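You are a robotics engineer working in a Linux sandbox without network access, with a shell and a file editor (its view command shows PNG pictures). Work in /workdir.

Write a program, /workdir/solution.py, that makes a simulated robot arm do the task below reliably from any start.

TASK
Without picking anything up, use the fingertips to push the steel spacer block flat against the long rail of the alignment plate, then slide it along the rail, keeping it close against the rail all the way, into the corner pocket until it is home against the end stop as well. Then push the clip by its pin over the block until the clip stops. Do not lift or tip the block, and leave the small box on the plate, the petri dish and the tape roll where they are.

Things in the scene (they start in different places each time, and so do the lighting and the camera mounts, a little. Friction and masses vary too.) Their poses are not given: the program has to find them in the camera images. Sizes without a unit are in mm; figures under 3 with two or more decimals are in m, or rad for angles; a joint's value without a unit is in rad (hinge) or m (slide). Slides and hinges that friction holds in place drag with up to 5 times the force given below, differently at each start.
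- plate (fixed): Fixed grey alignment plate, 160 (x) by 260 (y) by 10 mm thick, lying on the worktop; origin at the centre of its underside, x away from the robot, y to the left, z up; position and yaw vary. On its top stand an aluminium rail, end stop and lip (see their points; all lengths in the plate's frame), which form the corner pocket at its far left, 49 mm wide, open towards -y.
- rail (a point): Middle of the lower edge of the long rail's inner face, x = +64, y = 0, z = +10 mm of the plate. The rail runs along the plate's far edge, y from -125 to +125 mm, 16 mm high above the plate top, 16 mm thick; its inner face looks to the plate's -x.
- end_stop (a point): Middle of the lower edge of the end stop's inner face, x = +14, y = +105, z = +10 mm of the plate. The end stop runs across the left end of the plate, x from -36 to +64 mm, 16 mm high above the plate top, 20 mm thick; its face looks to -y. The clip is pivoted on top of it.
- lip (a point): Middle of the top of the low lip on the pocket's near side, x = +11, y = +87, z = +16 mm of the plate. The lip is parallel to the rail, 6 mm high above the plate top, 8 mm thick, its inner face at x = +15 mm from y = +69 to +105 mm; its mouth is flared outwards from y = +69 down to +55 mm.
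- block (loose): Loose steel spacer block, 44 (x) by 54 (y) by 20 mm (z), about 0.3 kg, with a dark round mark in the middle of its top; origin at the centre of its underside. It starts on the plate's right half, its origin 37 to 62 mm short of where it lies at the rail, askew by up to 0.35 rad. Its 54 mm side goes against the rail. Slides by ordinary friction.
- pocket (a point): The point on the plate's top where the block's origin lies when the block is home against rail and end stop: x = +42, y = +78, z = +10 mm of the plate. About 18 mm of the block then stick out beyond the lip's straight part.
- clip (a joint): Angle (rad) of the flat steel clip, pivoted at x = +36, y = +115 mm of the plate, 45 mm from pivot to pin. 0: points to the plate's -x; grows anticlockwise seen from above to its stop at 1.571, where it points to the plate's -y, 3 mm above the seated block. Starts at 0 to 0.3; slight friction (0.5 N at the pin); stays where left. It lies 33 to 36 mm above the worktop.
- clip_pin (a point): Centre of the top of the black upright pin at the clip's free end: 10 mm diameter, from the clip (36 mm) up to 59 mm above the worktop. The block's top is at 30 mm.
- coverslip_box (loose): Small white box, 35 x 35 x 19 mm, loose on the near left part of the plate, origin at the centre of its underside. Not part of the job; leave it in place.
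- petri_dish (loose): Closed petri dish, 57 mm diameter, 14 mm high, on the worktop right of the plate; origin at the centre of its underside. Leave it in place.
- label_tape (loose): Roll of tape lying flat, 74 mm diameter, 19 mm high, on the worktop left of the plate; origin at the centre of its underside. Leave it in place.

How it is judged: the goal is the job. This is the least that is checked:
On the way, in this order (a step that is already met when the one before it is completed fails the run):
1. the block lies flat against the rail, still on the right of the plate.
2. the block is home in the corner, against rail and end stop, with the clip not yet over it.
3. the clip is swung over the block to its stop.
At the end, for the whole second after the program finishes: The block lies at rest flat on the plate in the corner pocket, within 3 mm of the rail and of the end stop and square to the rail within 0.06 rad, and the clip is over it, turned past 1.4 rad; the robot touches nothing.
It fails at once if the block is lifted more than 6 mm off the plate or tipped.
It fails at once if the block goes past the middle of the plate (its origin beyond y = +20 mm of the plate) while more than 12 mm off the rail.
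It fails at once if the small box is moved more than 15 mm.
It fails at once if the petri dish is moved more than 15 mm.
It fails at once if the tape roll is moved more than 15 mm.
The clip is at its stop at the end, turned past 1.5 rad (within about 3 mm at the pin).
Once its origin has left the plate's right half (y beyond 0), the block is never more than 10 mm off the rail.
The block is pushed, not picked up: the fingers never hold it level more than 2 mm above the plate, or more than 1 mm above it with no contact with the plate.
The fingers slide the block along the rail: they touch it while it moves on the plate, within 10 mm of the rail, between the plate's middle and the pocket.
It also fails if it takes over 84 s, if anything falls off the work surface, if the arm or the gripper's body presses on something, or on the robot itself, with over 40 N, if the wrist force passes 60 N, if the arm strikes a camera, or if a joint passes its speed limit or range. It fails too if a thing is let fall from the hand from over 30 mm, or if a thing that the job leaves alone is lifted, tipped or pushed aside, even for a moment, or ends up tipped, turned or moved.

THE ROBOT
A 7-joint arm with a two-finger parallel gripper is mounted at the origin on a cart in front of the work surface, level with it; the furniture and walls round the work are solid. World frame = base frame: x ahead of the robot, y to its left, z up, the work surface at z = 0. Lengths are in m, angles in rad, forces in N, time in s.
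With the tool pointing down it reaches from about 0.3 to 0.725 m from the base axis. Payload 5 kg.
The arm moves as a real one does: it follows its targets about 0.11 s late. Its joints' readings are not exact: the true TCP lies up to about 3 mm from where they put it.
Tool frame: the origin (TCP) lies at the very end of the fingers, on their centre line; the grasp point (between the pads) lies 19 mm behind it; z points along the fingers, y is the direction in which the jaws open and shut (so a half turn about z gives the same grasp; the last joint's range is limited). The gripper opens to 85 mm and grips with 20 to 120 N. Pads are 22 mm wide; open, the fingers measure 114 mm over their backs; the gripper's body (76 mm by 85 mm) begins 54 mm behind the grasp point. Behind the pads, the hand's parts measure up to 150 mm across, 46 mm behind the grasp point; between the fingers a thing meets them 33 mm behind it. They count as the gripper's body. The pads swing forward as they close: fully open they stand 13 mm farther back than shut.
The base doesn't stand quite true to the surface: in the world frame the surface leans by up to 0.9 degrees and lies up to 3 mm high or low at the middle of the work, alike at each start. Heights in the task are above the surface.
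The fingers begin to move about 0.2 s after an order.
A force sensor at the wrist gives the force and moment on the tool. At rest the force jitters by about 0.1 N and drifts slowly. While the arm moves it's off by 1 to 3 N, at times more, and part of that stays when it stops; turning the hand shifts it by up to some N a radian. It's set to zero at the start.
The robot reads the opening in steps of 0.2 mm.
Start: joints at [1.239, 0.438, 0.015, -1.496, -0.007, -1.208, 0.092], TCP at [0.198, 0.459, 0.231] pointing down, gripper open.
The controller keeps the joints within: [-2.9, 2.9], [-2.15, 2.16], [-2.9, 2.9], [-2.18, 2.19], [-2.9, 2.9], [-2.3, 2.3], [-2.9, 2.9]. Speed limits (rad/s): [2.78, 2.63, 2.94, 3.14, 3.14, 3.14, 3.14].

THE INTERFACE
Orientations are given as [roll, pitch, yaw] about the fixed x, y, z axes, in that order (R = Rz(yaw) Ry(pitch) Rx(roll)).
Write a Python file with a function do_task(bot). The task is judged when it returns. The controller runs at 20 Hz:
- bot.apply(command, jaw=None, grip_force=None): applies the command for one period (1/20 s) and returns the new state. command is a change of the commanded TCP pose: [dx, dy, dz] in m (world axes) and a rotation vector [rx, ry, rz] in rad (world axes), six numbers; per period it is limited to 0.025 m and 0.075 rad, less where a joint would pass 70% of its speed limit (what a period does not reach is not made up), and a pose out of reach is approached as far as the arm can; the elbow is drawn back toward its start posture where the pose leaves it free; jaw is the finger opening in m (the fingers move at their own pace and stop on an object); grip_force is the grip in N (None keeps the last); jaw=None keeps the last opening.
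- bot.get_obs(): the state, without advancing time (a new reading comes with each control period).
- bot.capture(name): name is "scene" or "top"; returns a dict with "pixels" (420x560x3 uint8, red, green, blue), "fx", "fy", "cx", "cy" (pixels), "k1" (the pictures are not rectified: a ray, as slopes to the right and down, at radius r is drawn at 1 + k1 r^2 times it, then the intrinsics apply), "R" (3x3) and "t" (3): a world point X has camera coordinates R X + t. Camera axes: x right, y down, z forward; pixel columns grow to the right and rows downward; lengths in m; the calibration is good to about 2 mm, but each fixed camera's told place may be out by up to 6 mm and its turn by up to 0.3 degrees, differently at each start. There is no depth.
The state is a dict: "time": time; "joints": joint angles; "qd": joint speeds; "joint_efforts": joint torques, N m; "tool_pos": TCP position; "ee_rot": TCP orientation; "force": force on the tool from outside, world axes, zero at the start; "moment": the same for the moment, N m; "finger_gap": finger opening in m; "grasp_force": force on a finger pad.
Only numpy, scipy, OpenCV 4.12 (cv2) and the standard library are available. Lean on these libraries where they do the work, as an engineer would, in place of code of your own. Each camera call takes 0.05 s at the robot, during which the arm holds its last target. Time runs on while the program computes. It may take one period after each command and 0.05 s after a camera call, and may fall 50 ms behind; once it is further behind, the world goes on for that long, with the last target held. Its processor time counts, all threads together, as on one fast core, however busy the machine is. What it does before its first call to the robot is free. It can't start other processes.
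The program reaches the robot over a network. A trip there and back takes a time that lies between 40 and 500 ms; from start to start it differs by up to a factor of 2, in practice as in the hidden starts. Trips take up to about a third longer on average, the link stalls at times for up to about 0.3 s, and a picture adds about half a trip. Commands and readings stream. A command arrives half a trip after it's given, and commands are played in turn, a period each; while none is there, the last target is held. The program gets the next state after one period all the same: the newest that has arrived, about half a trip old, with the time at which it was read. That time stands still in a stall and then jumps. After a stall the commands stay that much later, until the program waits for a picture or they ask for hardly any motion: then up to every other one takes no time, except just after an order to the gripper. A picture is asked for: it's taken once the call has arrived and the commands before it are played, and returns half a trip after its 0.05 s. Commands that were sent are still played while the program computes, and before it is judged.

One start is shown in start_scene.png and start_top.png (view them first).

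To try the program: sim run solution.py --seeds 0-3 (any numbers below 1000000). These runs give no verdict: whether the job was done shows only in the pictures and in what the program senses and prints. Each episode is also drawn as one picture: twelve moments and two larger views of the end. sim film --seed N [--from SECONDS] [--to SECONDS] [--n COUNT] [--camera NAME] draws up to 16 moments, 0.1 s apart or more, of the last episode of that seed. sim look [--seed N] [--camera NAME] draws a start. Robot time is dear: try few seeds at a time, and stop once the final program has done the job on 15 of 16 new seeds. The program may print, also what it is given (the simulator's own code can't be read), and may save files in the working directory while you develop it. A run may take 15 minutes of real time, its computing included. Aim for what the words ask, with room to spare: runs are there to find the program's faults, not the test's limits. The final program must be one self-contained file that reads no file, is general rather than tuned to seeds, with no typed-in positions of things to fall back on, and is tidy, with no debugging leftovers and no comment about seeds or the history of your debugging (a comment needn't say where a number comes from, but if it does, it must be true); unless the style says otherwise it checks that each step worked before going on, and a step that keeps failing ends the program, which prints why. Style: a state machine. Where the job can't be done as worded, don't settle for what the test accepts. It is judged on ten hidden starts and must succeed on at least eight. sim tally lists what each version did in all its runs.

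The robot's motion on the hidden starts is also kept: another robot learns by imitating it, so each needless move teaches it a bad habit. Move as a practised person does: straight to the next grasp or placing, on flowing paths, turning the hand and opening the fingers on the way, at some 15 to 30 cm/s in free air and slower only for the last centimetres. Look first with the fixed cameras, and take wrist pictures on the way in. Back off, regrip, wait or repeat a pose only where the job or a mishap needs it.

View /workdir/start_scene.png

View /workdir/start_top.png

```bash
cd /workdir; ls -la; sim --help; sim run --help; sim look --help; sim film --help; python3 -V; nproc
```

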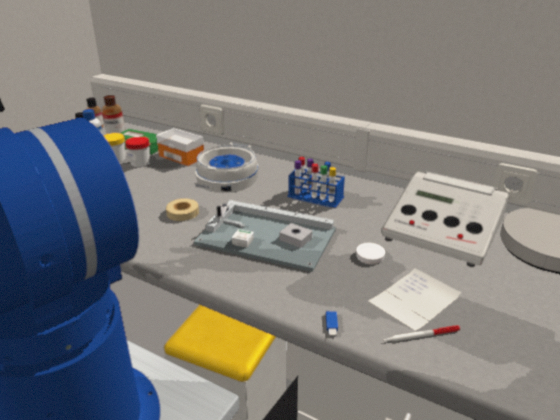

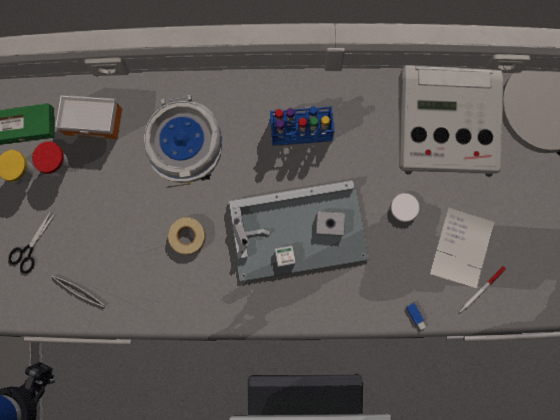

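```text
total 676
drwxr-xr-x  3 agent agent   4096 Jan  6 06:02 .
drwxr-xr-x 23 root  root    4096 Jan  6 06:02 ..
drwxr-xr-x  2 agent agent   4096 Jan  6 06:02 pics
-rw-r--r--  1 agent agent 343642 Jan  1  1970 start_scene.png
-rw-r--r--  1 agent agent 331944 Jan  1  1970 start_top.png
usage: sim [-h] {run,look,film,tally} ...

positional arguments:
  {run,look,film,tally}

options:
  -h, --help            show this help message and exit
usage: sim run [-h] [--seeds SEEDS] [--film] program

positional arguments:
  program

options:
  -h, --help     show this help message and exit
  --seeds SEEDS
  --film
usage: sim look [-h] [--seed SEED] [--camera CAMERA]

options:
  -h, --help       show this help message and exit
  --seed SEED
  --camera CAMERA
usage: sim film [-h] [--seed SEED] [--from START] [--to STOP] [--n N]
                [--camera CAMERA]

options:
  -h, --help       show this help message and exit
  --seed SEED
  --from START
  --to STOP
  --n N
  --camera CAMERA
Python 3.13.15
4
```

```bash
cd /workdir; mkdir -p data; cat > grab.py <<'E'
import numpy as np, pickle, time, os
def do_task(bot):
    o=bot.get_obs(); print(o)
    d={n:bot.capture(n) for n in ("top","scene")}
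    d['top2']=bot.capture('top')
    d['obs']=o
    print(bot.get_obs()['time'])
    for n in ("top","scene"): print({k:v for k,v in d[n].items() if k!='pixels'})
    i=len(os.listdir('data'))
    pickle.dump(d,open(f'data/{i:02d}.pkl','wb'))
E
sim run grab.py --seeds 0-1; ls data pics; sim tally
```

```text
seed 0: ran (2.33 s)
  peaks (forces smoothed over 0.04 s; joint_speed as a share of its limit): {'wrist_N': 0.05, 'joint_speed': 0.0}
  printed:
    {'time': 0.0, 'joints': array([ 1.23929117,  0.43813096,  0.01511378, -1.49680772, -0.00671453,
           -1.2080385 ,  0.09172741]), 'qd': array([-7.15449878e-04, -5.41581855e-04, -7.42969294e-04, -6.97847744e-04,
            2.58438464e-04,  2.02004846e-03,  1.89605762e-05]), 'joint_efforts': array([-3.46420303e-01, -5.24485906e+01, -3.55828670e+00,  2.61493685e+01,
           -1.12338822e+00,  6.90019294e-03,  4.57831941e-03]), 'tool_pos': array([0.19763082, 0.458863  , 0.23077786]), 'ee_rot': array([-3.14157728e+00,  1.33979100e-03,  1.16410445e+00]), 'force': array([0., 0., 0.]), 'moment': array([-0.00394093, -0.00254914, -0.00592778]), 'grasp_force': 0.0, 'finger_gap': 0.085376}
    0.95
    {'fx': 693.0890005196432, 'fy': 693.0890005196432, 'cx': 290.2960463020354, 'cy': 208.1261790642088, 'k1': -0.26350119771661473, 'R': array([[ 0.00262426, -0.99999277,  0.00275176],
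           [-0.98728474, -0.00302826, -0.15893289],
           [ 0.15894007, -0.00229969, -0.98728555]]), 't': array([0.03712306, 0.56119204, 1.2897812 ])}
    {'fx': 501.47758857575815, 'fy': 501.47758857575815, 'cx': 274.60978613295686, 'cy': 205.134351781852, 'k1': -0.021283493447498518, 'R': array([[ 0.50849257, -0.86048587, -0.03161294],
           [-0.4403139 , -0.22829631, -0.8683343 ],
           [ 0.73997228,  0.45546116, -0.49497087]]), 't': array([-0.26241331,  0.29037394,  0.66021055])}
seed 1: ran (2.1 s)
  peaks (forces smoothed over 0.04 s; joint_speed as a share of its limit): {'wrist_N': 0.04, 'joint_speed': 0.0}
  printed:
    {'time': 0.0, 'joints': array([ 1.23930875,  0.43814707,  0.01508927, -1.49682521, -0.00670957,
           -1.20799201,  0.09169267]), 'qd': array([-6.01937728e-04, -2.53301638e-04,  7.38017161e-04, -2.63154339e-05,
            3.55878058e-04,  1.43083179e-03,  2.41351567e-04]), 'joint_efforts': array([-3.45751314e-01, -5.24436127e+01, -3.55589363e+00,  2.61552942e+01,
           -1.11895397e+00,  8.81205844e-03,  4.50037876e-03]), 'tool_pos': array([0.19763358, 0.45886644, 0.2307654 ]), 'ee_rot': array([-3.14158151e+00,  1.32662392e-03,  1.16413290e+00]), 'force': array([0., 0., 0.]), 'moment': array([ 0.0058496 , -0.01338361,  0.00395968]), 'grasp_force': 0.0, 'finger_gap': 0.085376}
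    0.7333
    {'fx': 693.0890005196432, 'fy': 693.0890005196432, 'cx': 290.2960463020354, 'cy': 208.1261790642088, 'k1': -0.26350119771661473, 'R': array([[-0.01910544, -0.99980672,  0.00463799],
           [-0.99071124,  0.01830656, -0.13474461],
           [ 0.13463366, -0.00716927, -0.99086951]]), 't': array([0.03145311, 0.52788374, 1.29887144])}
    {'fx': 501.47758857575815, 'fy': 501.47758857575815, 'cx': 274.60978613295686, 'cy': 205.134351781852, 'k1': -0.021283493447498518, 'R': array([[ 0.51894229, -0.85478238, -0.00678114],
           [-0.42288494, -0.24982506, -0.87106588],
           [ 0.74287767,  0.45490056, -0.49111939]]), 't': array([-0.26425028,  0.29965308,  0.63928254])}
2 run
data:
00.pkl
01.pkl

pics:
version 1, grab.py: 2 runs, on seeds 0-1; peak wrist force 0 N, highest fall 0 mm, largest shift of a thing to be left alone 0 mm
The program as it stands hasn't run.
```

```bash
cd /workdir; sim run grab.py --seeds 2-9 | grep -E "^seed|^    [0-9]"; cat > view.py <<'E'
import pickle,cv2,numpy as np,glob
def proj(c,X):
    p=np.atleast_2d(X)@c['R'].T+c['t']; u=p[:,:2]/p[:,2:]; u=u*(1+c['k1']*(u**2).sum(1,keepdims=True))
    return u*[c['fx'],c['fy']]+[c['cx'],c['cy']]
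for name,half in (('top',(100,75)),('scene',(100,75))):
  T=[]
  for f in sorted(glob.glob('data/*.pkl'))[:9]:
    c=pickle.load(open(f,'rb'))[name]
    x,y=proj(c,[0.52,0.02,0]).astype(int)[0]
    im=c['pixels'][y-half[1]:y+half[1],x-half[0]:x+half[0],::-1]
    T.append(cv2.resize(im,None,fx=3,fy=3,interpolation=cv2.INTER_CUBIC))
  cv2.imwrite(f'pics/{name}_all.png',np.vstack([np.hstack(T[i:i+3]) for i in (0,3,6)]))
E
python3 view.py; ls pics; ls /workdir; sim look --seed 0 --camera foo
```

View /workdir/pics/top_all.png

View /workdir/pics/scene_all.png

```text
seed 2: ran (2.43 s)
    1.0167
seed 3: ran (2.39 s, 0.15 s of it while the program computed)
    1.0
seed 4: ran (2.28 s, 0.23 s of it while the program computed)
    0.9083
seed 5: ran (2.43 s)
    1.0417
seed 6: ran (2.08 s)
    0.7083
seed 7: ran (2.5 s)
    1.0833
seed 8: ran (2.23 s)
    0.85
seed 9: ran (2.49 s)
    1.0667
scene_all.png
top_all.png
data
grab.py
pics
start_scene.png
start_top.png
view.py
refused: cameras: scene, top
```

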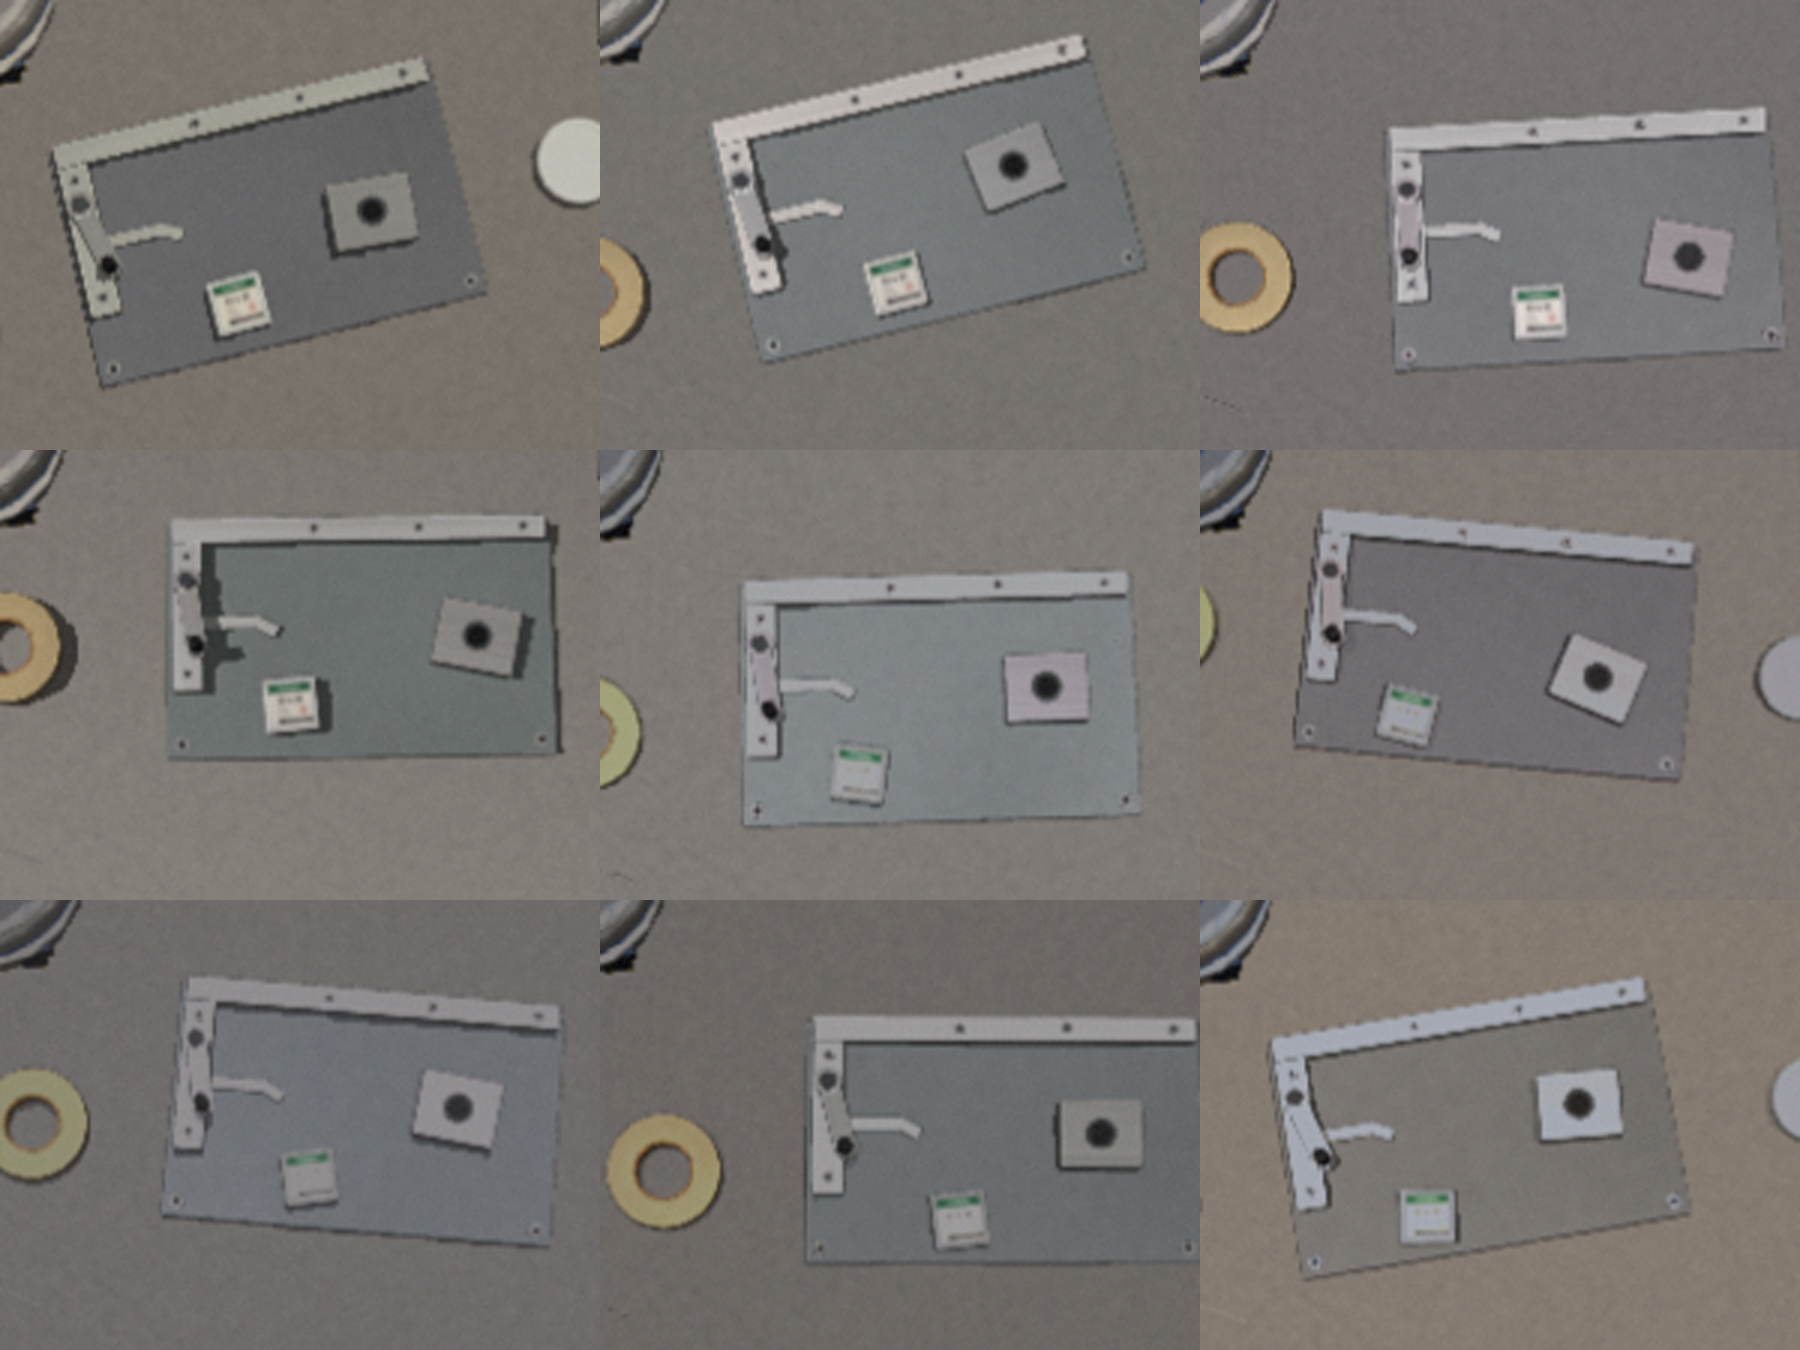

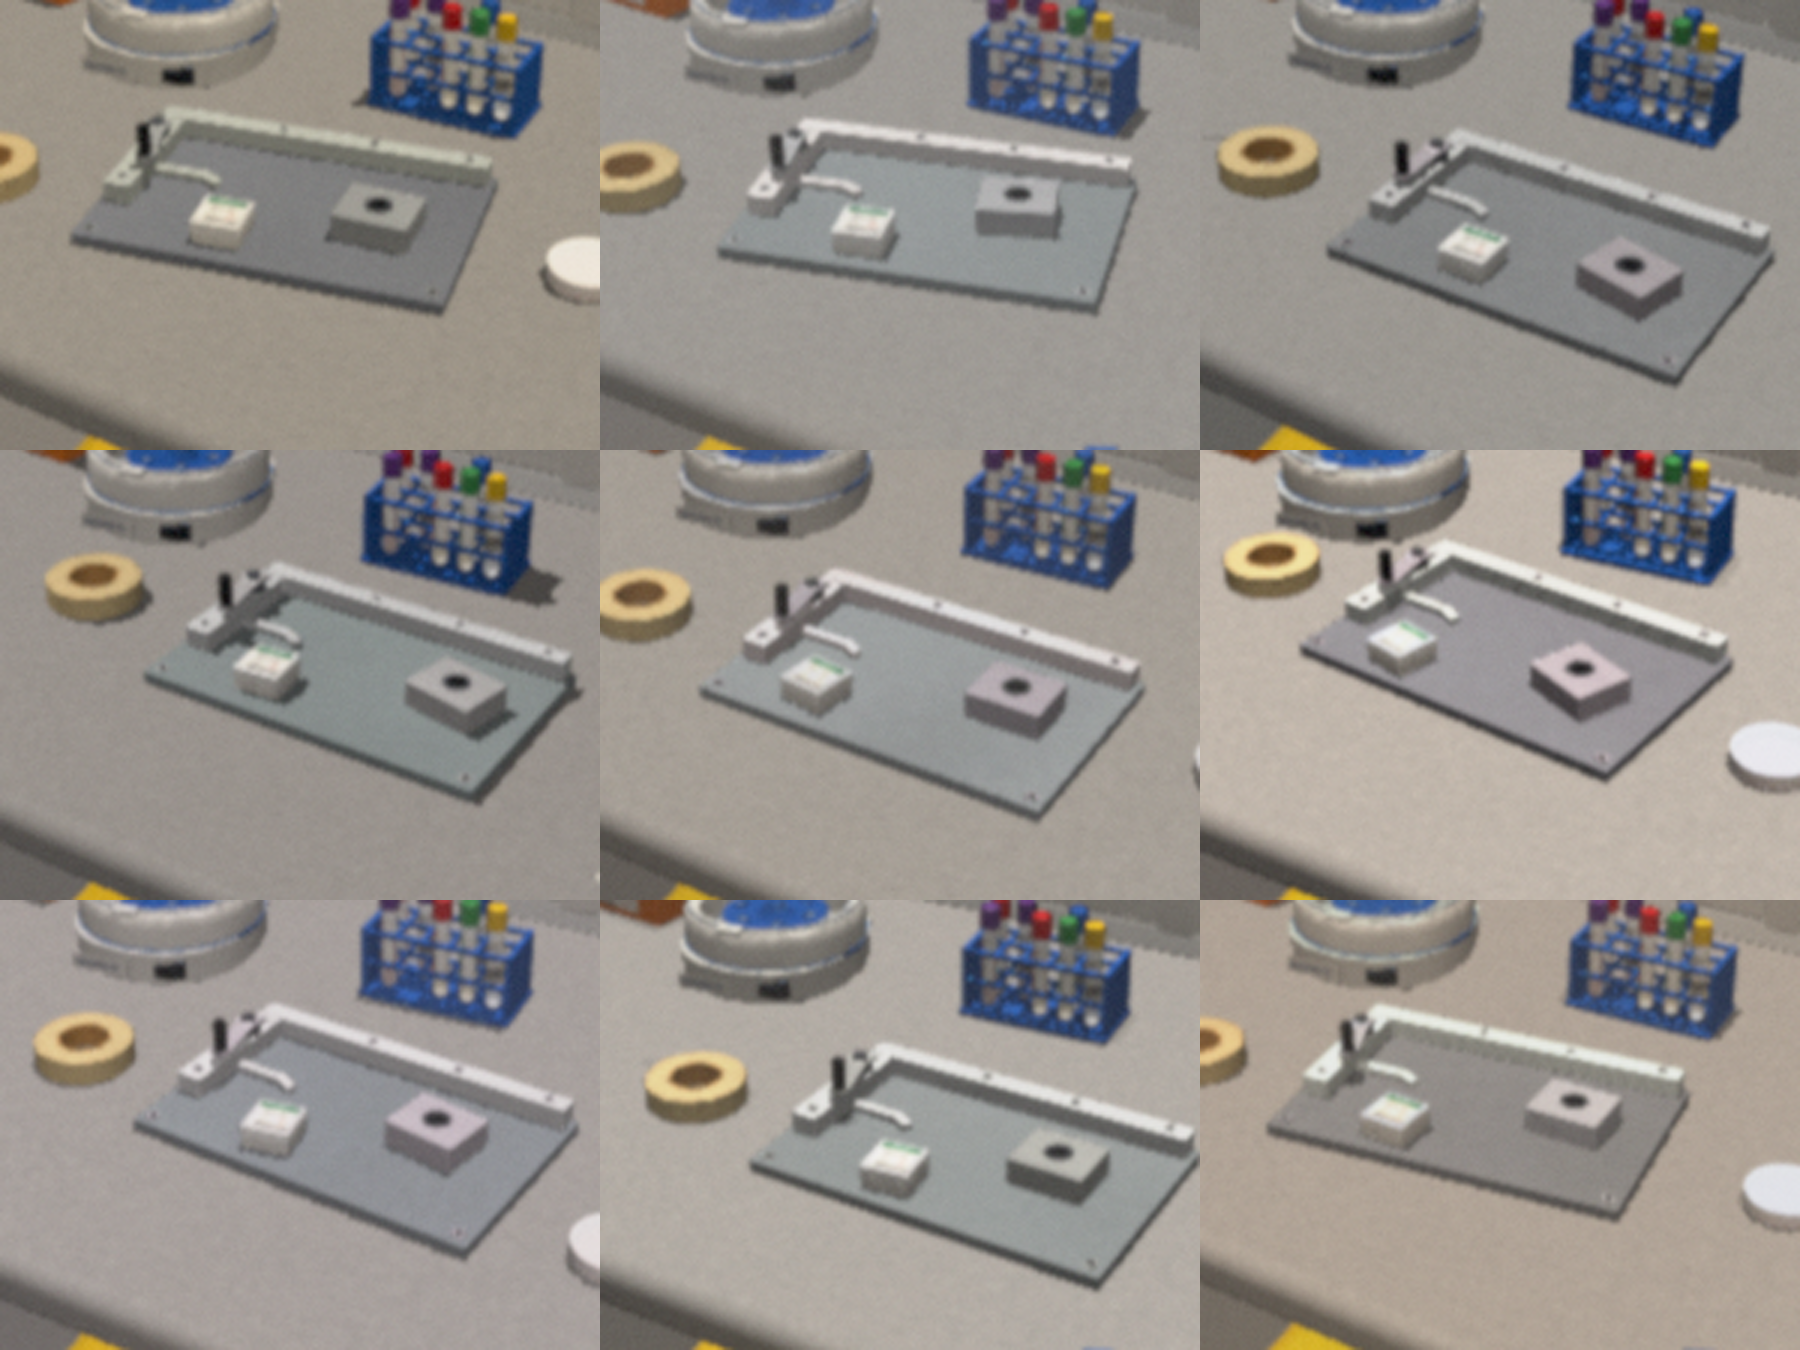

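```bash
cd /workdir; cat > vis.py <<'E'
import cv2
import numpy as np
from scipy.ndimage import map_coordinates
from scipy.optimize import least_squares

MM = 1e-3
PLATE_TOP, RAIL_TOP, BLOCK_TOP, CLIP_TOP, PIN_TOP = .010, .026, .030, .036, .059
RAIL_X, STOP_Y = .064, .105
BLOCK_HALF = np.array([.022, .027])
POCKET = np.array([.042, .078])
PIVOT = np.array([.036, .115])
CLIP_LENGTH, CLIP_STOP, PIN_RADIUS = .045, np.pi / 2, .005
MARK_RADIUS = .009
# Top faces of rail and end stop, and of the lip: anticlockwise outlines.
FENCE = MM * np.array([[80, -125], [80, 125], [-36, 125], [-36, 105], [64, 105], [64, -125]])
LIP = MM * np.array([[15, 69], [15, 105], [7, 105], [7, 69]])
BLOCK = BLOCK_HALF * np.array([[1, -1], [1, 1], [-1, 1], [-1, -1]])


class StepFailed(Exception):
    pass


def rot(angle):
    c, s = np.cos(angle), np.sin(angle)
    return np.array([[c, -s], [s, c]])


def place(pose, xy):
    """Points of the frame with pose (x, y, yaw), in its parent frame."""
    return np.asarray(xy) @ rot(pose[2]).T + pose[:2]


def unplace(pose, xy):
    return (np.asarray(xy) - pose[:2]) @ rot(pose[2])


def pin_at(angle):
    return PIVOT - CLIP_LENGTH * np.stack([np.cos(angle), np.sin(angle)], -1)


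class Picture:
    def __init__(self, shot):
        self.shot = shot
        self.rgb = shot["pixels"].astype(np.float32)
        self.grey = self.rgb.mean(2)
        self.eye = -shot["R"].T @ shot["t"]

    def project(self, xy, z):
        s = self.shot
        p = xy @ s["R"][:, :2].T + np.multiply.outer(z, s["R"][:, 2]) + s["t"]
        ray = p[..., :2] / p[..., 2:]
        ray = ray * (1 + s["k1"] * (ray ** 2).sum(-1, keepdims=True))
        return ray * [s["fx"], s["fy"]] + [s["cx"], s["cy"]]

    def sample(self, xy, z):
        """Brightness at a 2-D array of world points."""
        uv = self.project(xy, z).astype(np.float32)
        return cv2.remap(self.grey, uv, None, cv2.INTER_CUBIC, borderMode=cv2.BORDER_REPLICATE)


def grid(x0, x1, y0, y1, step):
    return np.stack(np.meshgrid(np.arange(x0, x1, step), np.arange(y0, y1, step), indexing="ij"), -1)


def search_plate(top):
    """Rough plate pose: where the narrow bright L of rail and end stop matches best."""
    step, half = .003, 54
    points = grid(.2, .85, -.45, .45, step)
    image = np.log(np.maximum(top.sample(points, RAIL_TOP), 10))
    disc = cv2.getStructuringElement(cv2.MORPH_ELLIPSE, (11, 11))
    ridges = np.minimum(cv2.morphologyEx(image, cv2.MORPH_TOPHAT, disc), .25) / .25
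    best = (-1, None)
    for yaw in np.arange(-.6, .61, .05):
        mask = np.zeros((2 * half + 1,) * 2, np.uint8)
        corners = (FENCE @ rot(yaw).T / step + half)[:, ::-1]
        cv2.fillPoly(mask, [np.round(16 * corners).astype(np.int32)], 1, shift=4)
        rim = cv2.dilate(mask, np.ones((7, 7), np.uint8)) - mask
        kernel = (mask / mask.sum() - rim / rim.sum()).astype(np.float32)
        _, score, _, (j, i) = cv2.minMaxLoc(cv2.matchTemplate(ridges, kernel, cv2.TM_CCORR))
        if score > best[0]:
            best = (score, np.r_[points[i + half, j + half], yaw])
    return best


def outline_points(outline, spacing=.003):
    points, normals = [], []
    for a, b in zip(outline, np.roll(outline, -1, 0)):
        length = np.linalg.norm(b - a)
        along = (b - a) / length
        for s in np.arange(spacing, length - spacing / 2, spacing):
            points.append(a + s * along)
            normals.append([along[1], -along[0]])
    return np.array(points), np.array(normals)


def fit_outline(picture, outline, z, pose, reaches=(.007, .004, .003)):
    """Refine the pose of a bright face by fitting its outline to the edges in the picture."""
    points, normals = outline_points(outline)
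    for reach in reaches:
        offsets = np.arange(-reach, reach + 1e-6, .00025)
        probes = points[:, None] + offsets[:, None] * normals[:, None]
        profile = cv2.GaussianBlur(picture.sample(place(pose, probes), z), (0, 0), 2, sigmaY=.7)
        fall = -np.gradient(profile, axis=1)
        peak = fall.argmax(1)
        seen = (peak > 1) & (peak < len(offsets) - 2) & (fall.max(1) > .5)
        edge = place(pose, probes[np.arange(len(points)), peak])
        fit = least_squares(lambda p: ((unplace(p, edge) - points) * normals).sum(1)[seen] / MM,
                            pose, loss="soft_l1", f_scale=.5, x_scale=[MM, MM, .01], max_nfev=15)
        pose = fit.x
    return pose, (np.abs(fit.fun) < 1.5).sum() / len(points)


def find_mark(picture, plate, x0, x1, y0, y1):
    """Centre of the block's dark mark within a window of the plate's frame, and its contrast."""
    step, half = MM, 15
    points = grid(x0 - half * step, x1 + half * step, y0 - half * step, y1 + half * step, step)
    image = picture.sample(place(plate, points), BLOCK_TOP)
    radius = step * np.hypot(*np.mgrid[-half:half + 1, -half:half + 1])
    template = np.clip((radius - MARK_RADIUS) / .004 + .5, 0, 1).astype(np.float32)
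    match = cv2.matchTemplate(image, template, cv2.TM_CCOEFF_NORMED)
    _, score, _, (j, i) = cv2.minMaxLoc(match)
    window = np.s_[i:i + 2 * half + 1, j:j + 2 * half + 1]
    patch = image[window]
    light = np.median(patch[radius > MARK_RADIUS + .003])
    dark = np.clip(.8 * light - patch, 0, None) * (radius < MARK_RADIUS + .004)
    centre = (points[window] * dark[..., None]).sum((0, 1)) / max(dark.sum(), 1e-6)
    return centre, score


def block_yaw(top, plate, centre):
    points, normals = outline_points(BLOCK)
    def contrast(yaw):
        pose = np.r_[centre, yaw]
        sides = np.stack([points - .002 * normals, points + .002 * normals])
        inner, outer = top.sample(place(plate, place(pose, sides)), BLOCK_TOP)
        return np.sqrt(np.abs(inner - outer)).sum()
    return max(np.arange(-.5, .5, .02), key=contrast)


def clip_angle(picture, plate):
    """Clip angle at which the black pin's shaft looks darkest, and its darkness."""
    angles = np.arange(-.15, CLIP_STOP + .2, .01)
    heights = np.linspace(CLIP_TOP + .004, PIN_TOP - .002, 6)
    spots = np.array([[0, 0], [3, 0], [-3, 0], [0, 3], [0, -3]]) * MM
    shaft = place(plate, pin_at(angles)[:, None] + spots)
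    shade = np.mean([picture.sample(shaft, z).mean(1) for z in heights], 0)
    return angles[shade.argmin()], shade.min() / np.median(shade)
E
cat > t1.py <<'E'
from vis import *
import pickle,glob,time
np.set_printoptions(precision=3,suppress=True)
T=[];S=[]
for f in sorted(glob.glob('data/*.pkl')):
    d=pickle.load(open(f,'rb')); top=Picture(d['top']); sc=Picture(d['scene'])
    t=time.process_time()
    s,p0=search_plate(top); t1=time.process_time()-t
    p,q=fit_outline(top,FENCE,RAIL_TOP,p0)
    c,m=find_mark(top,p,-.04,.045,-.12,0); a=block_yaw(top,p,c); cl=clip_angle(top,p)
    c2,m2=find_mark(sc,p,c[0]-.03,c[0]+.03,c[1]-.03,c[1]+.03)
    p2=p.copy(); p2[:2]+=rot(p[2])@(c2-c)
    p3,q3=fit_outline(sc,FENCE,RAIL_TOP,p2,(.005,.004))
    print(f,round(s,2),p,round(q,2),c*1e3,round(m,2),round(a,2),np.array(cl),'| scene',(c2-c)*1e3,round(m2,2),(p3-p2)*1e3,round(q3,2),np.array(clip_angle(sc,p3)),round(t1,2),round(time.process_time()-t,2))
    for pic,pp,L in((top,p,T),(sc,p3,S)):
        o=pic.project(pp[:2],.02).astype(int)-[85,55]
        im=cv2.resize(pic.shot['pixels'][o[1]:o[1]+110,o[0]:o[0]+170,::-1],None,fx=4,fy=4,interpolation=cv2.INTER_CUBIC)
        for ol,z in((FENCE,RAIL_TOP),(LIP,.016),(place(np.r_[c,a],BLOCK),BLOCK_TOP),(pin_at(cl[0])+BLOCK*.15,PIN_TOP)):
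            cv2.polylines(im,[np.round(((pic.project(place(pp,ol),z)-o+.5)*4-.5)*16).astype(np.int32)],True,(0,0,255),1,cv2.LINE_AA,4)
        L.append(im)
print(top.eye,sc.eye)
for n,L in(('a',T),('b',S)): cv2.imwrite(f'pics/{n}.png',np.vstack([np.hstack(L[i:i+3]) for i in (0,3,6)]))
E
python3 t1.py
```

View /workdir/pics/a.png

View /workdir/pics/b.png

```text
data/00.pkl 0.66 [0.523 0.042 0.223] 0.97 [-11.177 -66.751] 0.99 -0.06 [0.22  0.194] | scene [ 1.98 -9.61] 0.96 [-1.065 -0.706 -4.393] 0.78 [0.23 0.27] 0.53 0.59
data/01.pkl 0.71 [0.538 0.005 0.244] 0.98 [  5.033 -59.249] 0.99 0.14 [0.11  0.219] | scene [-3.789 -1.81 ] 0.97 [ -1.381   0.664 -12.123] 0.72 [0.11  0.426] 0.37 0.41
data/02.pkl 0.71 [ 0.509 -0.034  0.043] 0.98 [-17.183 -67.234] 0.98 -0.24 [0.01  0.361] | scene [-2.618  6.337] 0.97 [-1.805 -2.981  5.927] 0.79 [0.    0.274] 0.51 0.56
data/03.pkl 0.59 [ 0.545 -0.02  -0.016] 0.96 [ -2.407 -76.837] 0.99 -0.2 [0.16 0.23] | scene [-10.379   1.861] 0.96 [-2.177 -0.292 -5.173] 0.74 [0.18 0.27] 0.55 0.59
data/04.pkl 0.6 [ 0.504 -0.004 -0.005] 0.93 [  4.769 -68.522] 0.99 0.02 [0.15  0.207] | scene [ 2.723 -0.355] 0.97 [-2.121 -0.691  9.412] 0.84 [0.14  0.411] 0.25 0.29
data/05.pkl 0.68 [ 0.539  0.022 -0.111] 0.92 [-17.46  -67.724] 0.99 -0.32 [0.17  0.293] | scene [0.8  0.37] 0.97 [-2.213 -1.171  9.563] 0.67 [0.18  0.257] 0.08 0.12
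data/06.pkl 0.63 [ 0.53  -0.021 -0.059] 0.92 [  5.074 -61.342] 0.99 -0.12 [0.19  0.366] | scene [4.413 7.371] 0.97 [-1.089 -0.593 -2.037] 0.85 [0.18  0.366] 0.04 0.08
data/07.pkl 0.67 [ 0.509 -0.046 -0.015] 0.92 [  2.953 -60.881] 0.99 0.0 [0.26  0.284] | scene [-8.719 -2.408] 0.97 [-2.266 -1.615 -6.185] 0.75 [0.28  0.384] 0.2 0.25
data/08.pkl 0.67 [0.519 0.037 0.142] 0.96 [  2.514 -68.082] 0.98 -0.08 [0.29  0.282] | scene [6.831 1.372] 0.97 [-1.476 -0.434  4.267] 0.68 [0.28  0.393] 0.23 0.27
data/09.pkl 0.68 [ 0.551 -0.022  0.136] 0.95 [ -1.389 -52.195] 0.99 0.3 [0.08  0.254] | scene [-6.484  2.87 ] 0.96 [-0.728  0.515 -6.358] 0.68 [0.08  0.263] 0.18 0.23
[0.323 0.025 1.382] [-0.231 -0.428  0.571]
```

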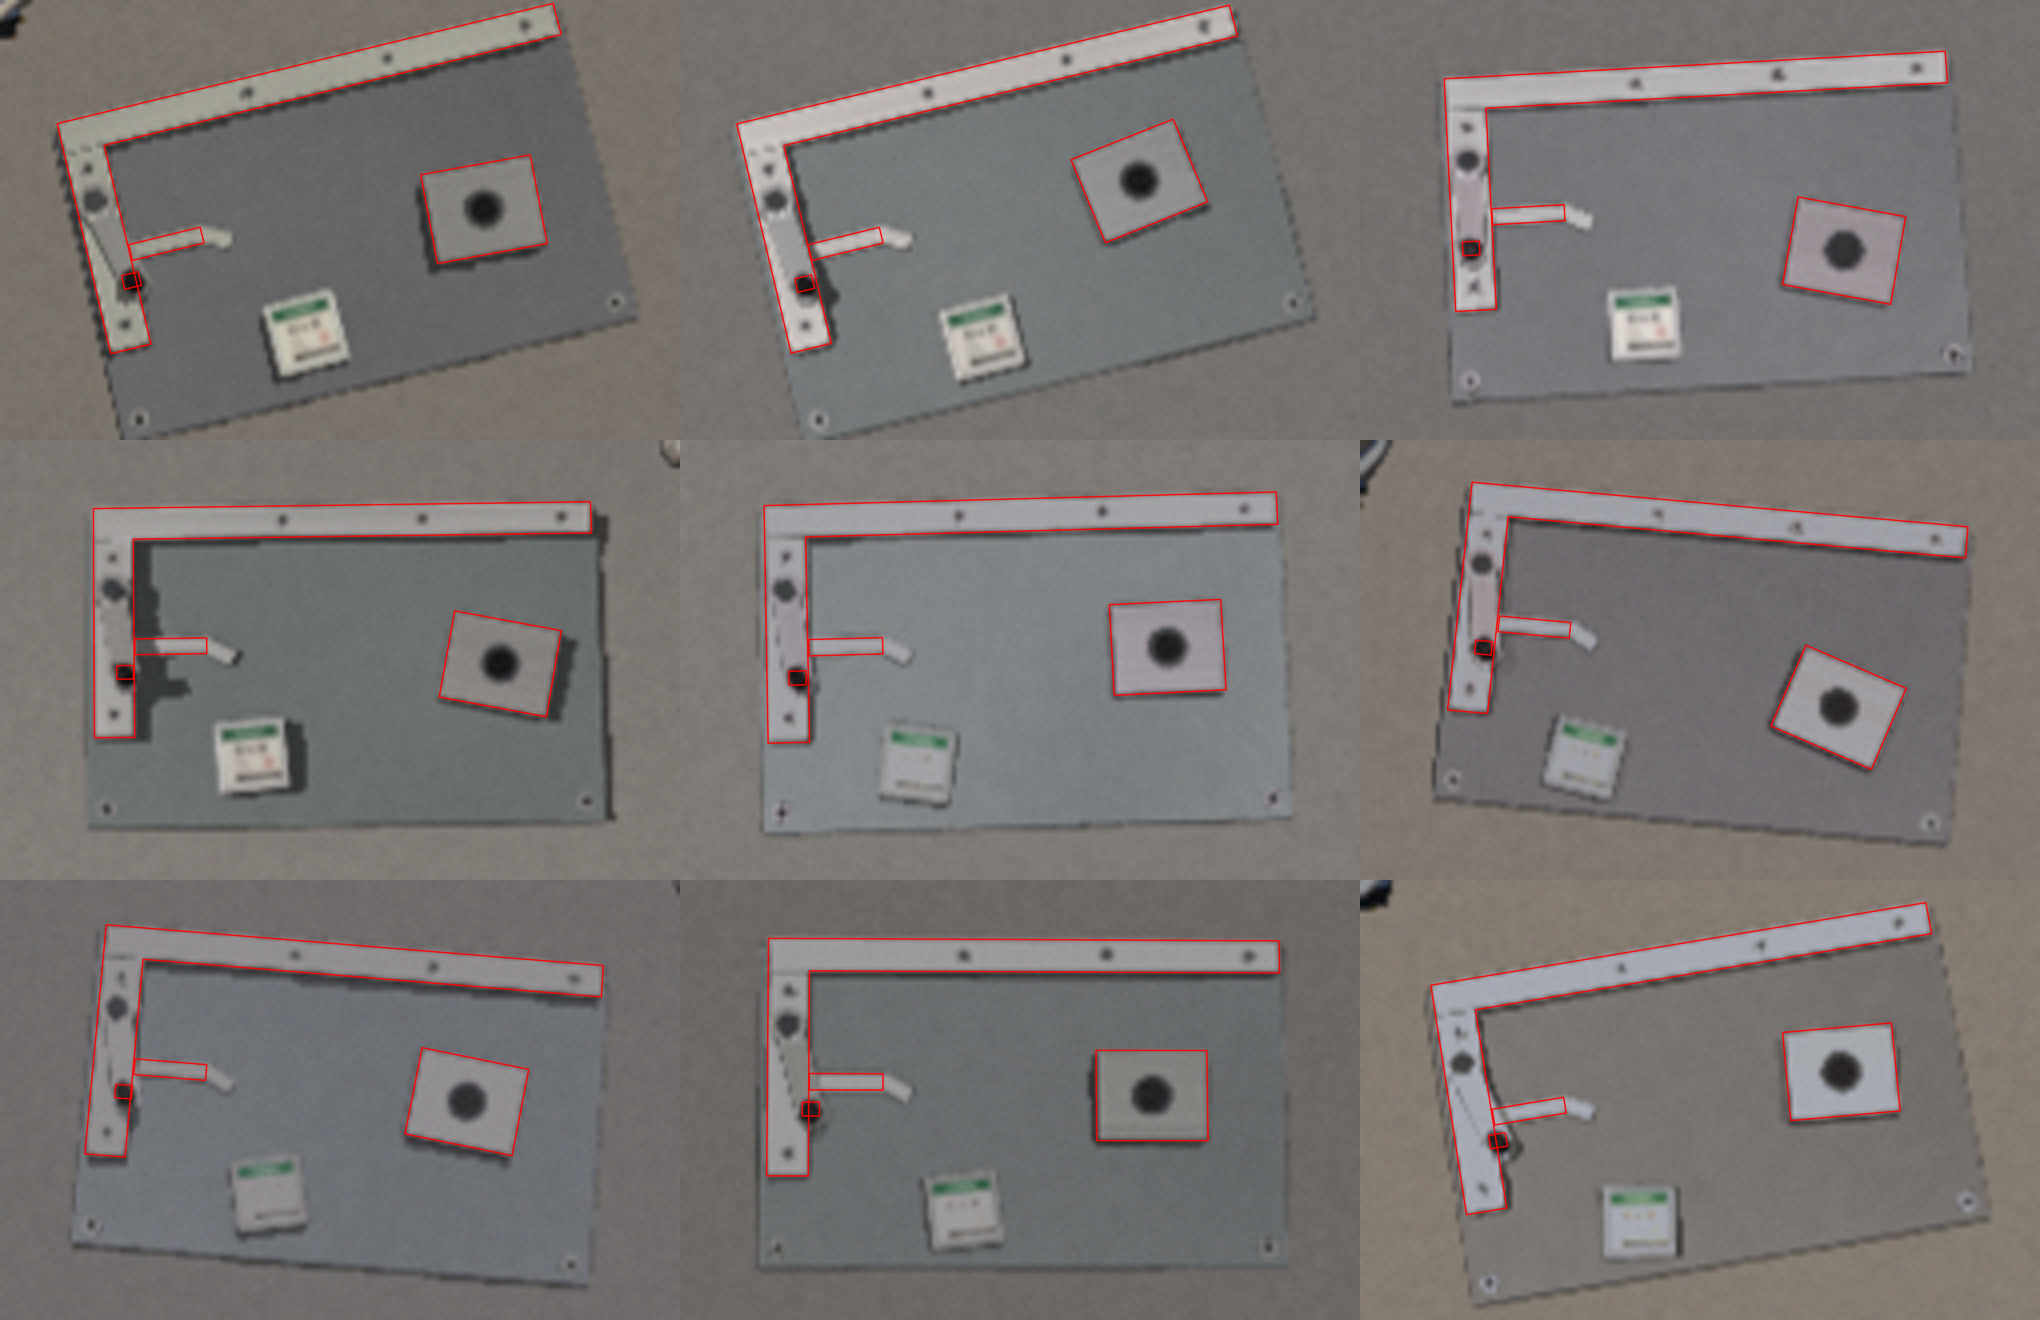

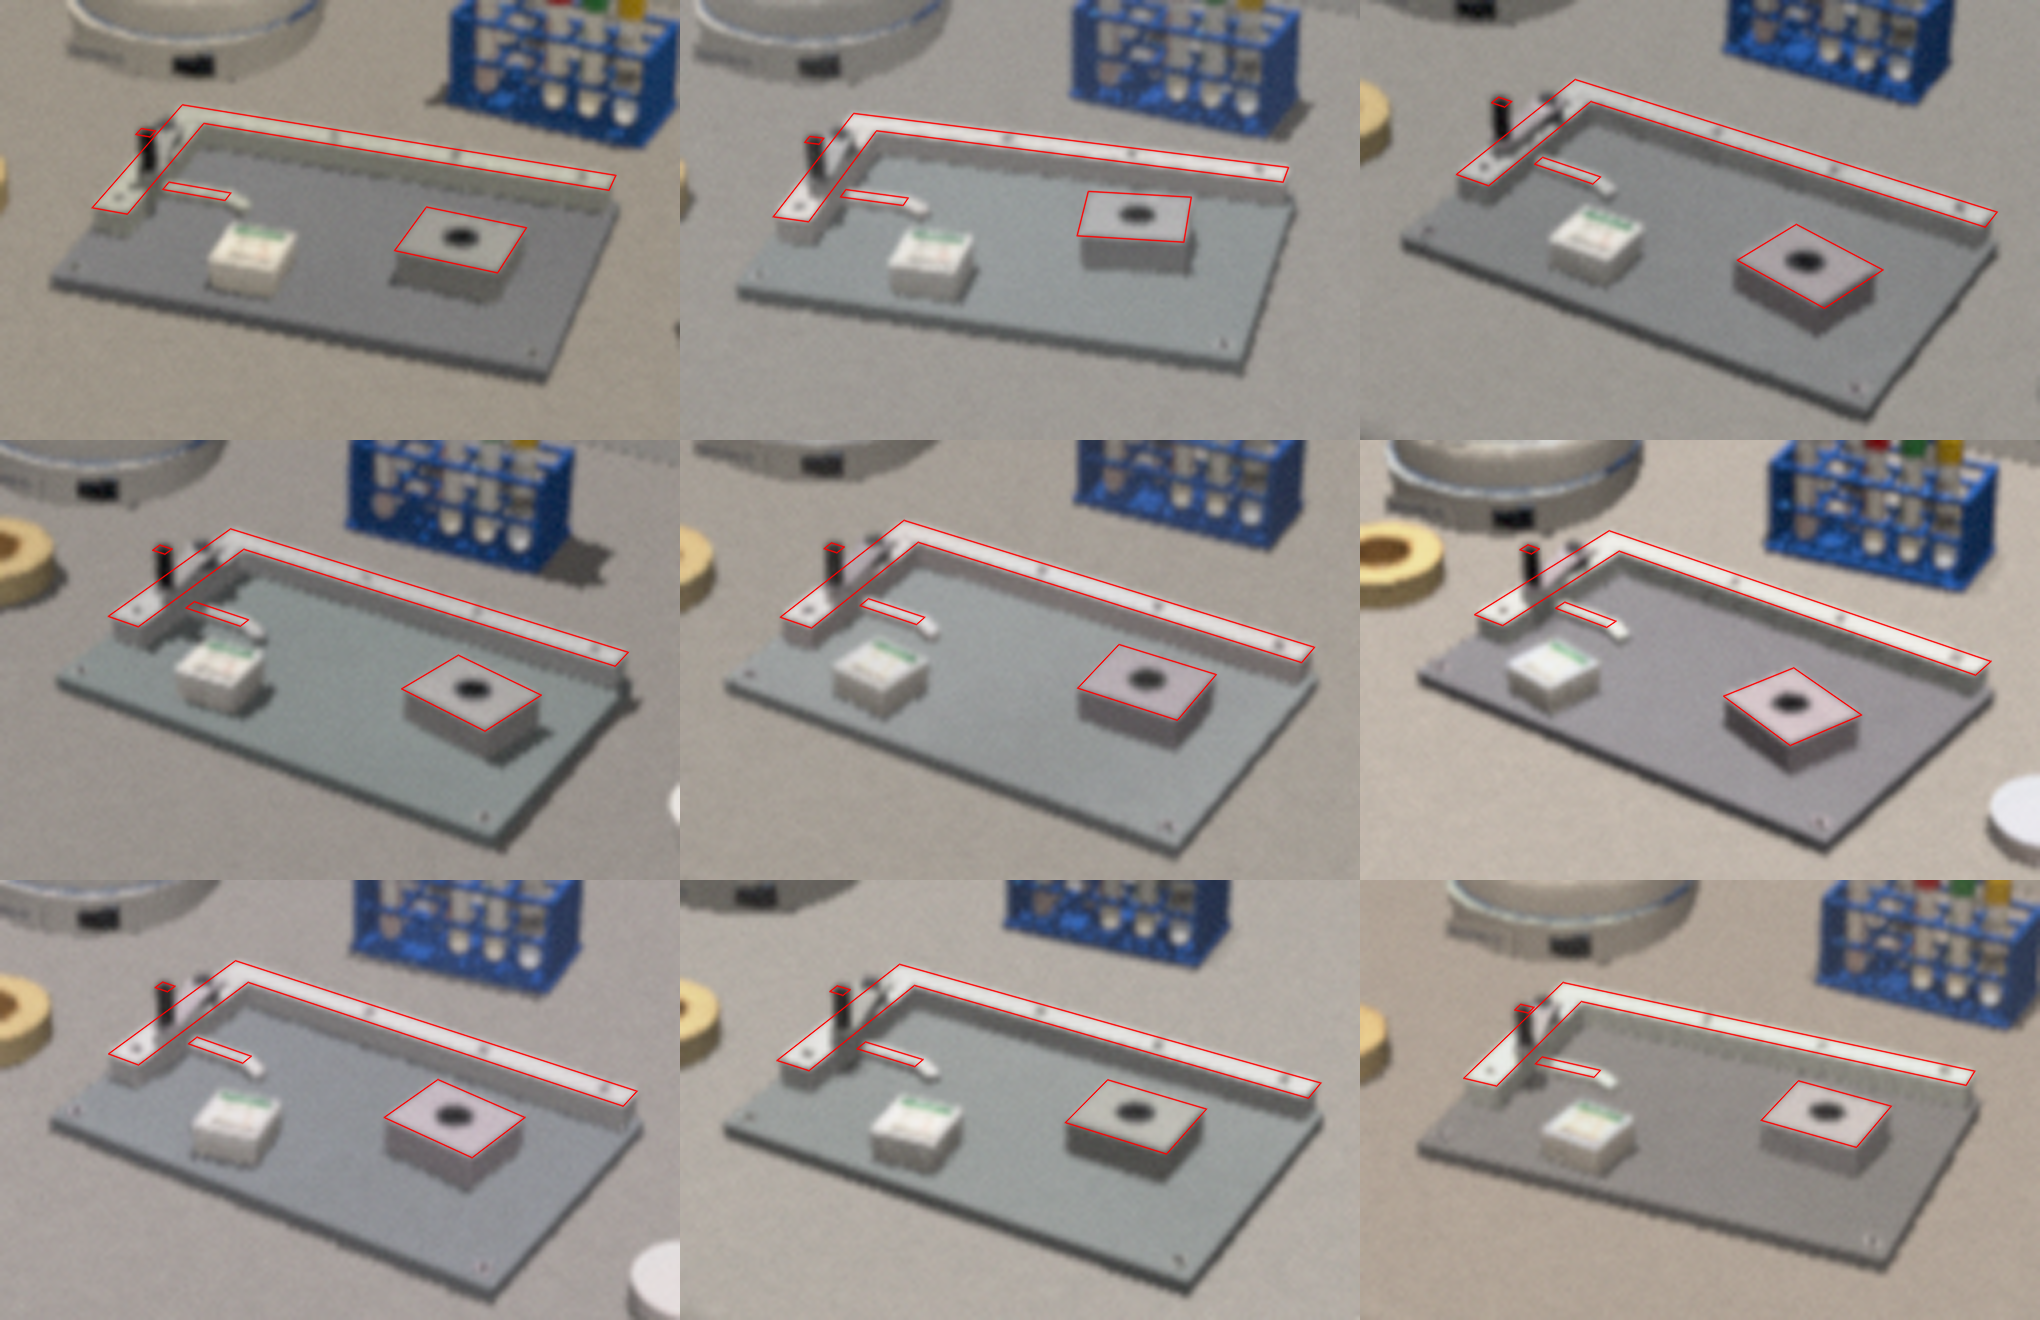

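```bash
cd /workdir; mkdir -p logs; (cat vis.py; cat <<'E'
import pickle,os
from scipy.spatial.transform import Rotation as Ro
def do_task(bot):
    o=bot.get_obs(); top=Picture(bot.capture('top'))
    s,p0=search_plate(top); P,q=fit_outline(top,FENCE,RAIL_TOP,p0)
    st={'c':np.r_[o['tool_pos'],o['ee_rot'][2]],'o':o}; log=[]
    def step(t,jaw=0.):
        d=t-st['c']; st['o']=o=bot.apply(np.r_[d[:3],0,0,d[3]],jaw=jaw); st['c']=t.copy()
        log.append(np.r_[o['time'],t,o['tool_pos'],o['ee_rot'],o['force'],o['finger_gap']]); return o
    def W(x,y,z,a): return np.r_[place(P,[x*MM,y*MM]),z*MM,a+P[2]]
    def go(t,v=.2):
        a=st['c'].copy(); n=int(max(np.linalg.norm((t-a)[:3])/v,abs((t-a)[3])/1.1,.3)*1.5*20)+1
        for i in range(1,n+1):
            u=i/n; step(a+(t-a)*(3*u*u-2*u**3))
    def touch(d,name):
        for i in range(10): o=step(st['c'])
        print(name,'rest err',np.round((o['tool_pos']-st['c'][:3])*1e3,2),np.round(o['force'],1))
        f0=o['force']; d=np.r_[rot(P[2])@d[:2],d[2]]
        for i in range(150):
            o=step(st['c']+np.r_[d,0]*.0004)
            if -(o['force']-f0)@d>4: break
        p1=o['tool_pos']
        for i in range(10): o=step(st['c'])
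        print('   at',np.round(np.r_[unplace(P,p1[:2]),p1[2]]*1e3,1),np.round(np.r_[unplace(P,o['tool_pos'][:2]),o['tool_pos'][2]]*1e3,1),'pen',round((st['c'][:3]-o['tool_pos'])@d*1e3,2),np.round(o['force']-f0,1),o['finger_gap'])
        go(st['c']-np.r_[d,0]*.008); return p1
    print(P)
    go(W(-60,-20,70,0)); go(W(-60,-20,20,0)); touch(np.array([0,0,-1.]),'z1'); go(W(-60,-20,70,0))
    go(W(40,30,70,0)); go(W(40,30,20,0)); z=touch(np.array([0,0,-1.]),'z2')[2]*1e3
    go(W(40,30,z+8,0)); touch(np.array([1.,0,0]),'rail side')
    go(W(35,10,z+8,0)); go(W(35,10,z+8,np.pi/2));go(W(42,30,z+3,np.pi/2)); touch(np.array([1.,0,0]),'rail back low')
    go(W(42,30,z+11,np.pi/2)); touch(np.array([1.,0,0]),'rail back high')
    go(W(40,30,70,np.pi/2)); go(W(45,-115,70,np.pi/2)); go(W(40,-118,20,np.pi/2)); touch(np.array([0,0,-1.]),'z3')
    go(W(40,-118,70,np.pi/2))
    np.save('logs/probe%d.npy'%len(os.listdir('logs')),log)
E
) > probe.py; sim run probe.py --seeds 1; ls pics . 
```

```text
seed 1: stopped at 7.39 s: the force at the wrist passed 60 N (7.39 s, 0.21 s of it while the program computed)
  peaks (forces smoothed over 0.04 s; joint_speed as a share of its limit): {'wrist_N': 61.13, 'joint_speed': 0.16}
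  printed:
    [0.52316473 0.04228414 0.22300201]
    z1 rest err [-1.02 -0.08 -2.1 ] [-2.1 -0.3  0.1]
seed 1 drawn, picture: /workdir/pics/film_11_1.png
1 run
.:
data
grab.py
logs
pics
probe.py
start_scene.png
start_top.png
t1.py
view.py
vis.py

pics:
a.png
b.png
film_11_1.png
scene_all.png
top_all.png
```

View /workdir/pics/film_11_1.png

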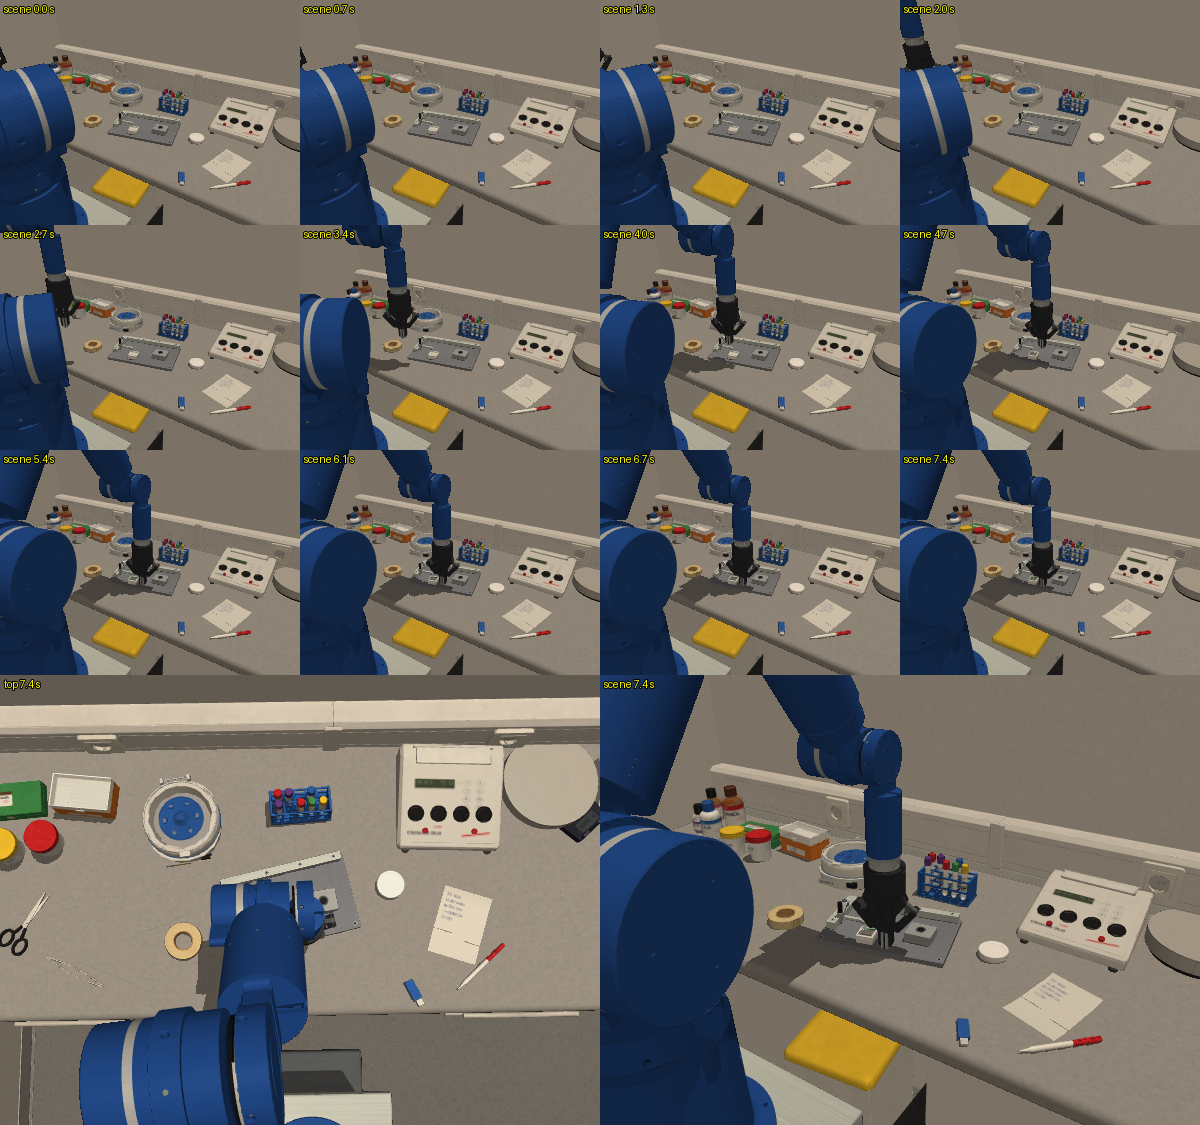

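```bash
cd /workdir; python3 - <<'E'
s=open('probe.py').read()
s=s.replace("range(150)","range(250)").replace("*.0004)","*(.0001 if d[2] else .0002))").replace("@d>4","@d>3")
s=s.replace("for i in range(10): o=step(st['c'])\n        print('   at'","for i in range(10): o=step(st['c'])\n        np.save('logs/probe.npy',log)\n        print('   at'")
s=s.replace("-20,20,0","-20,19,0").replace("W(40,30,20,0)","W(40,30,19,0)").replace("-118,20,","-118,19,").replace("W(40,30,z+8,0)","W(45,30,z+10,0)").replace("W(42,30,z+3","W(46,30,z+5").replace("W(42,30,z+11","W(46,30,z+13")
open('probe.py','w').write(s)
E
sim run probe.py --seeds 1
```

```text
seed 1: ran (48.17 s)
  peaks (forces smoothed over 0.04 s; joint_speed as a share of its limit): {'wrist_N': 42.13, 'joint_speed': 0.3}
  printed:
    [0.52316473 0.04228414 0.22300201]
    z1 rest err [-1.01 -0.06 -2.09] [-2.  -0.1  0. ]
       at [-59.7 -19.8   9.9] [-59.7 -19.8   9.8] pen 1.13 [-4.5  3.3 31.1] 0.0
    z2 rest err [-1.72  0.24 -3.04] [-1.9 -0.2 -0.1]
       at [40.2 30.2  9.5] [40.3 30.3  9.5] pen 1.07 [-2.8 -0.6  8.1] 0.0
    rail side rest err [-0.08  0.23  0.36] [-2.1 -0.6 -0.2]
       at [54.3 30.2 19.9] [54.4 30.2 19.9] pen 1.61 [-11.1  -1.8  11.1] 0.0
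    rail back low rest err [0.07 0.97 0.11] [1.  1.1 0.4]
       at [52.3 30.2 14.9] [52.6 30.3 14.8] pen 1.65 [-11.4  -0.2   9.2] -0.0
    rail back high rest err [0.29 0.37 0.86] [ 0.7  1.3 -0.3]
       at [58.7 30.2 22.9] [59.  30.2 22.9] pen 1.62 [-11.2  -0.1  11.1] -0.0
    z3 rest err [-1.2   4.03 -2.67] [ 0.3  1.7 -0.2]
       at [  40.2 -117.6    9.4] [  40.2 -117.6    9.4] pen 1.1 [-0.  -0.3  7.4] 0.0
seed 1 drawn, picture: /workdir/pics/film_12_1.png
1 run
```

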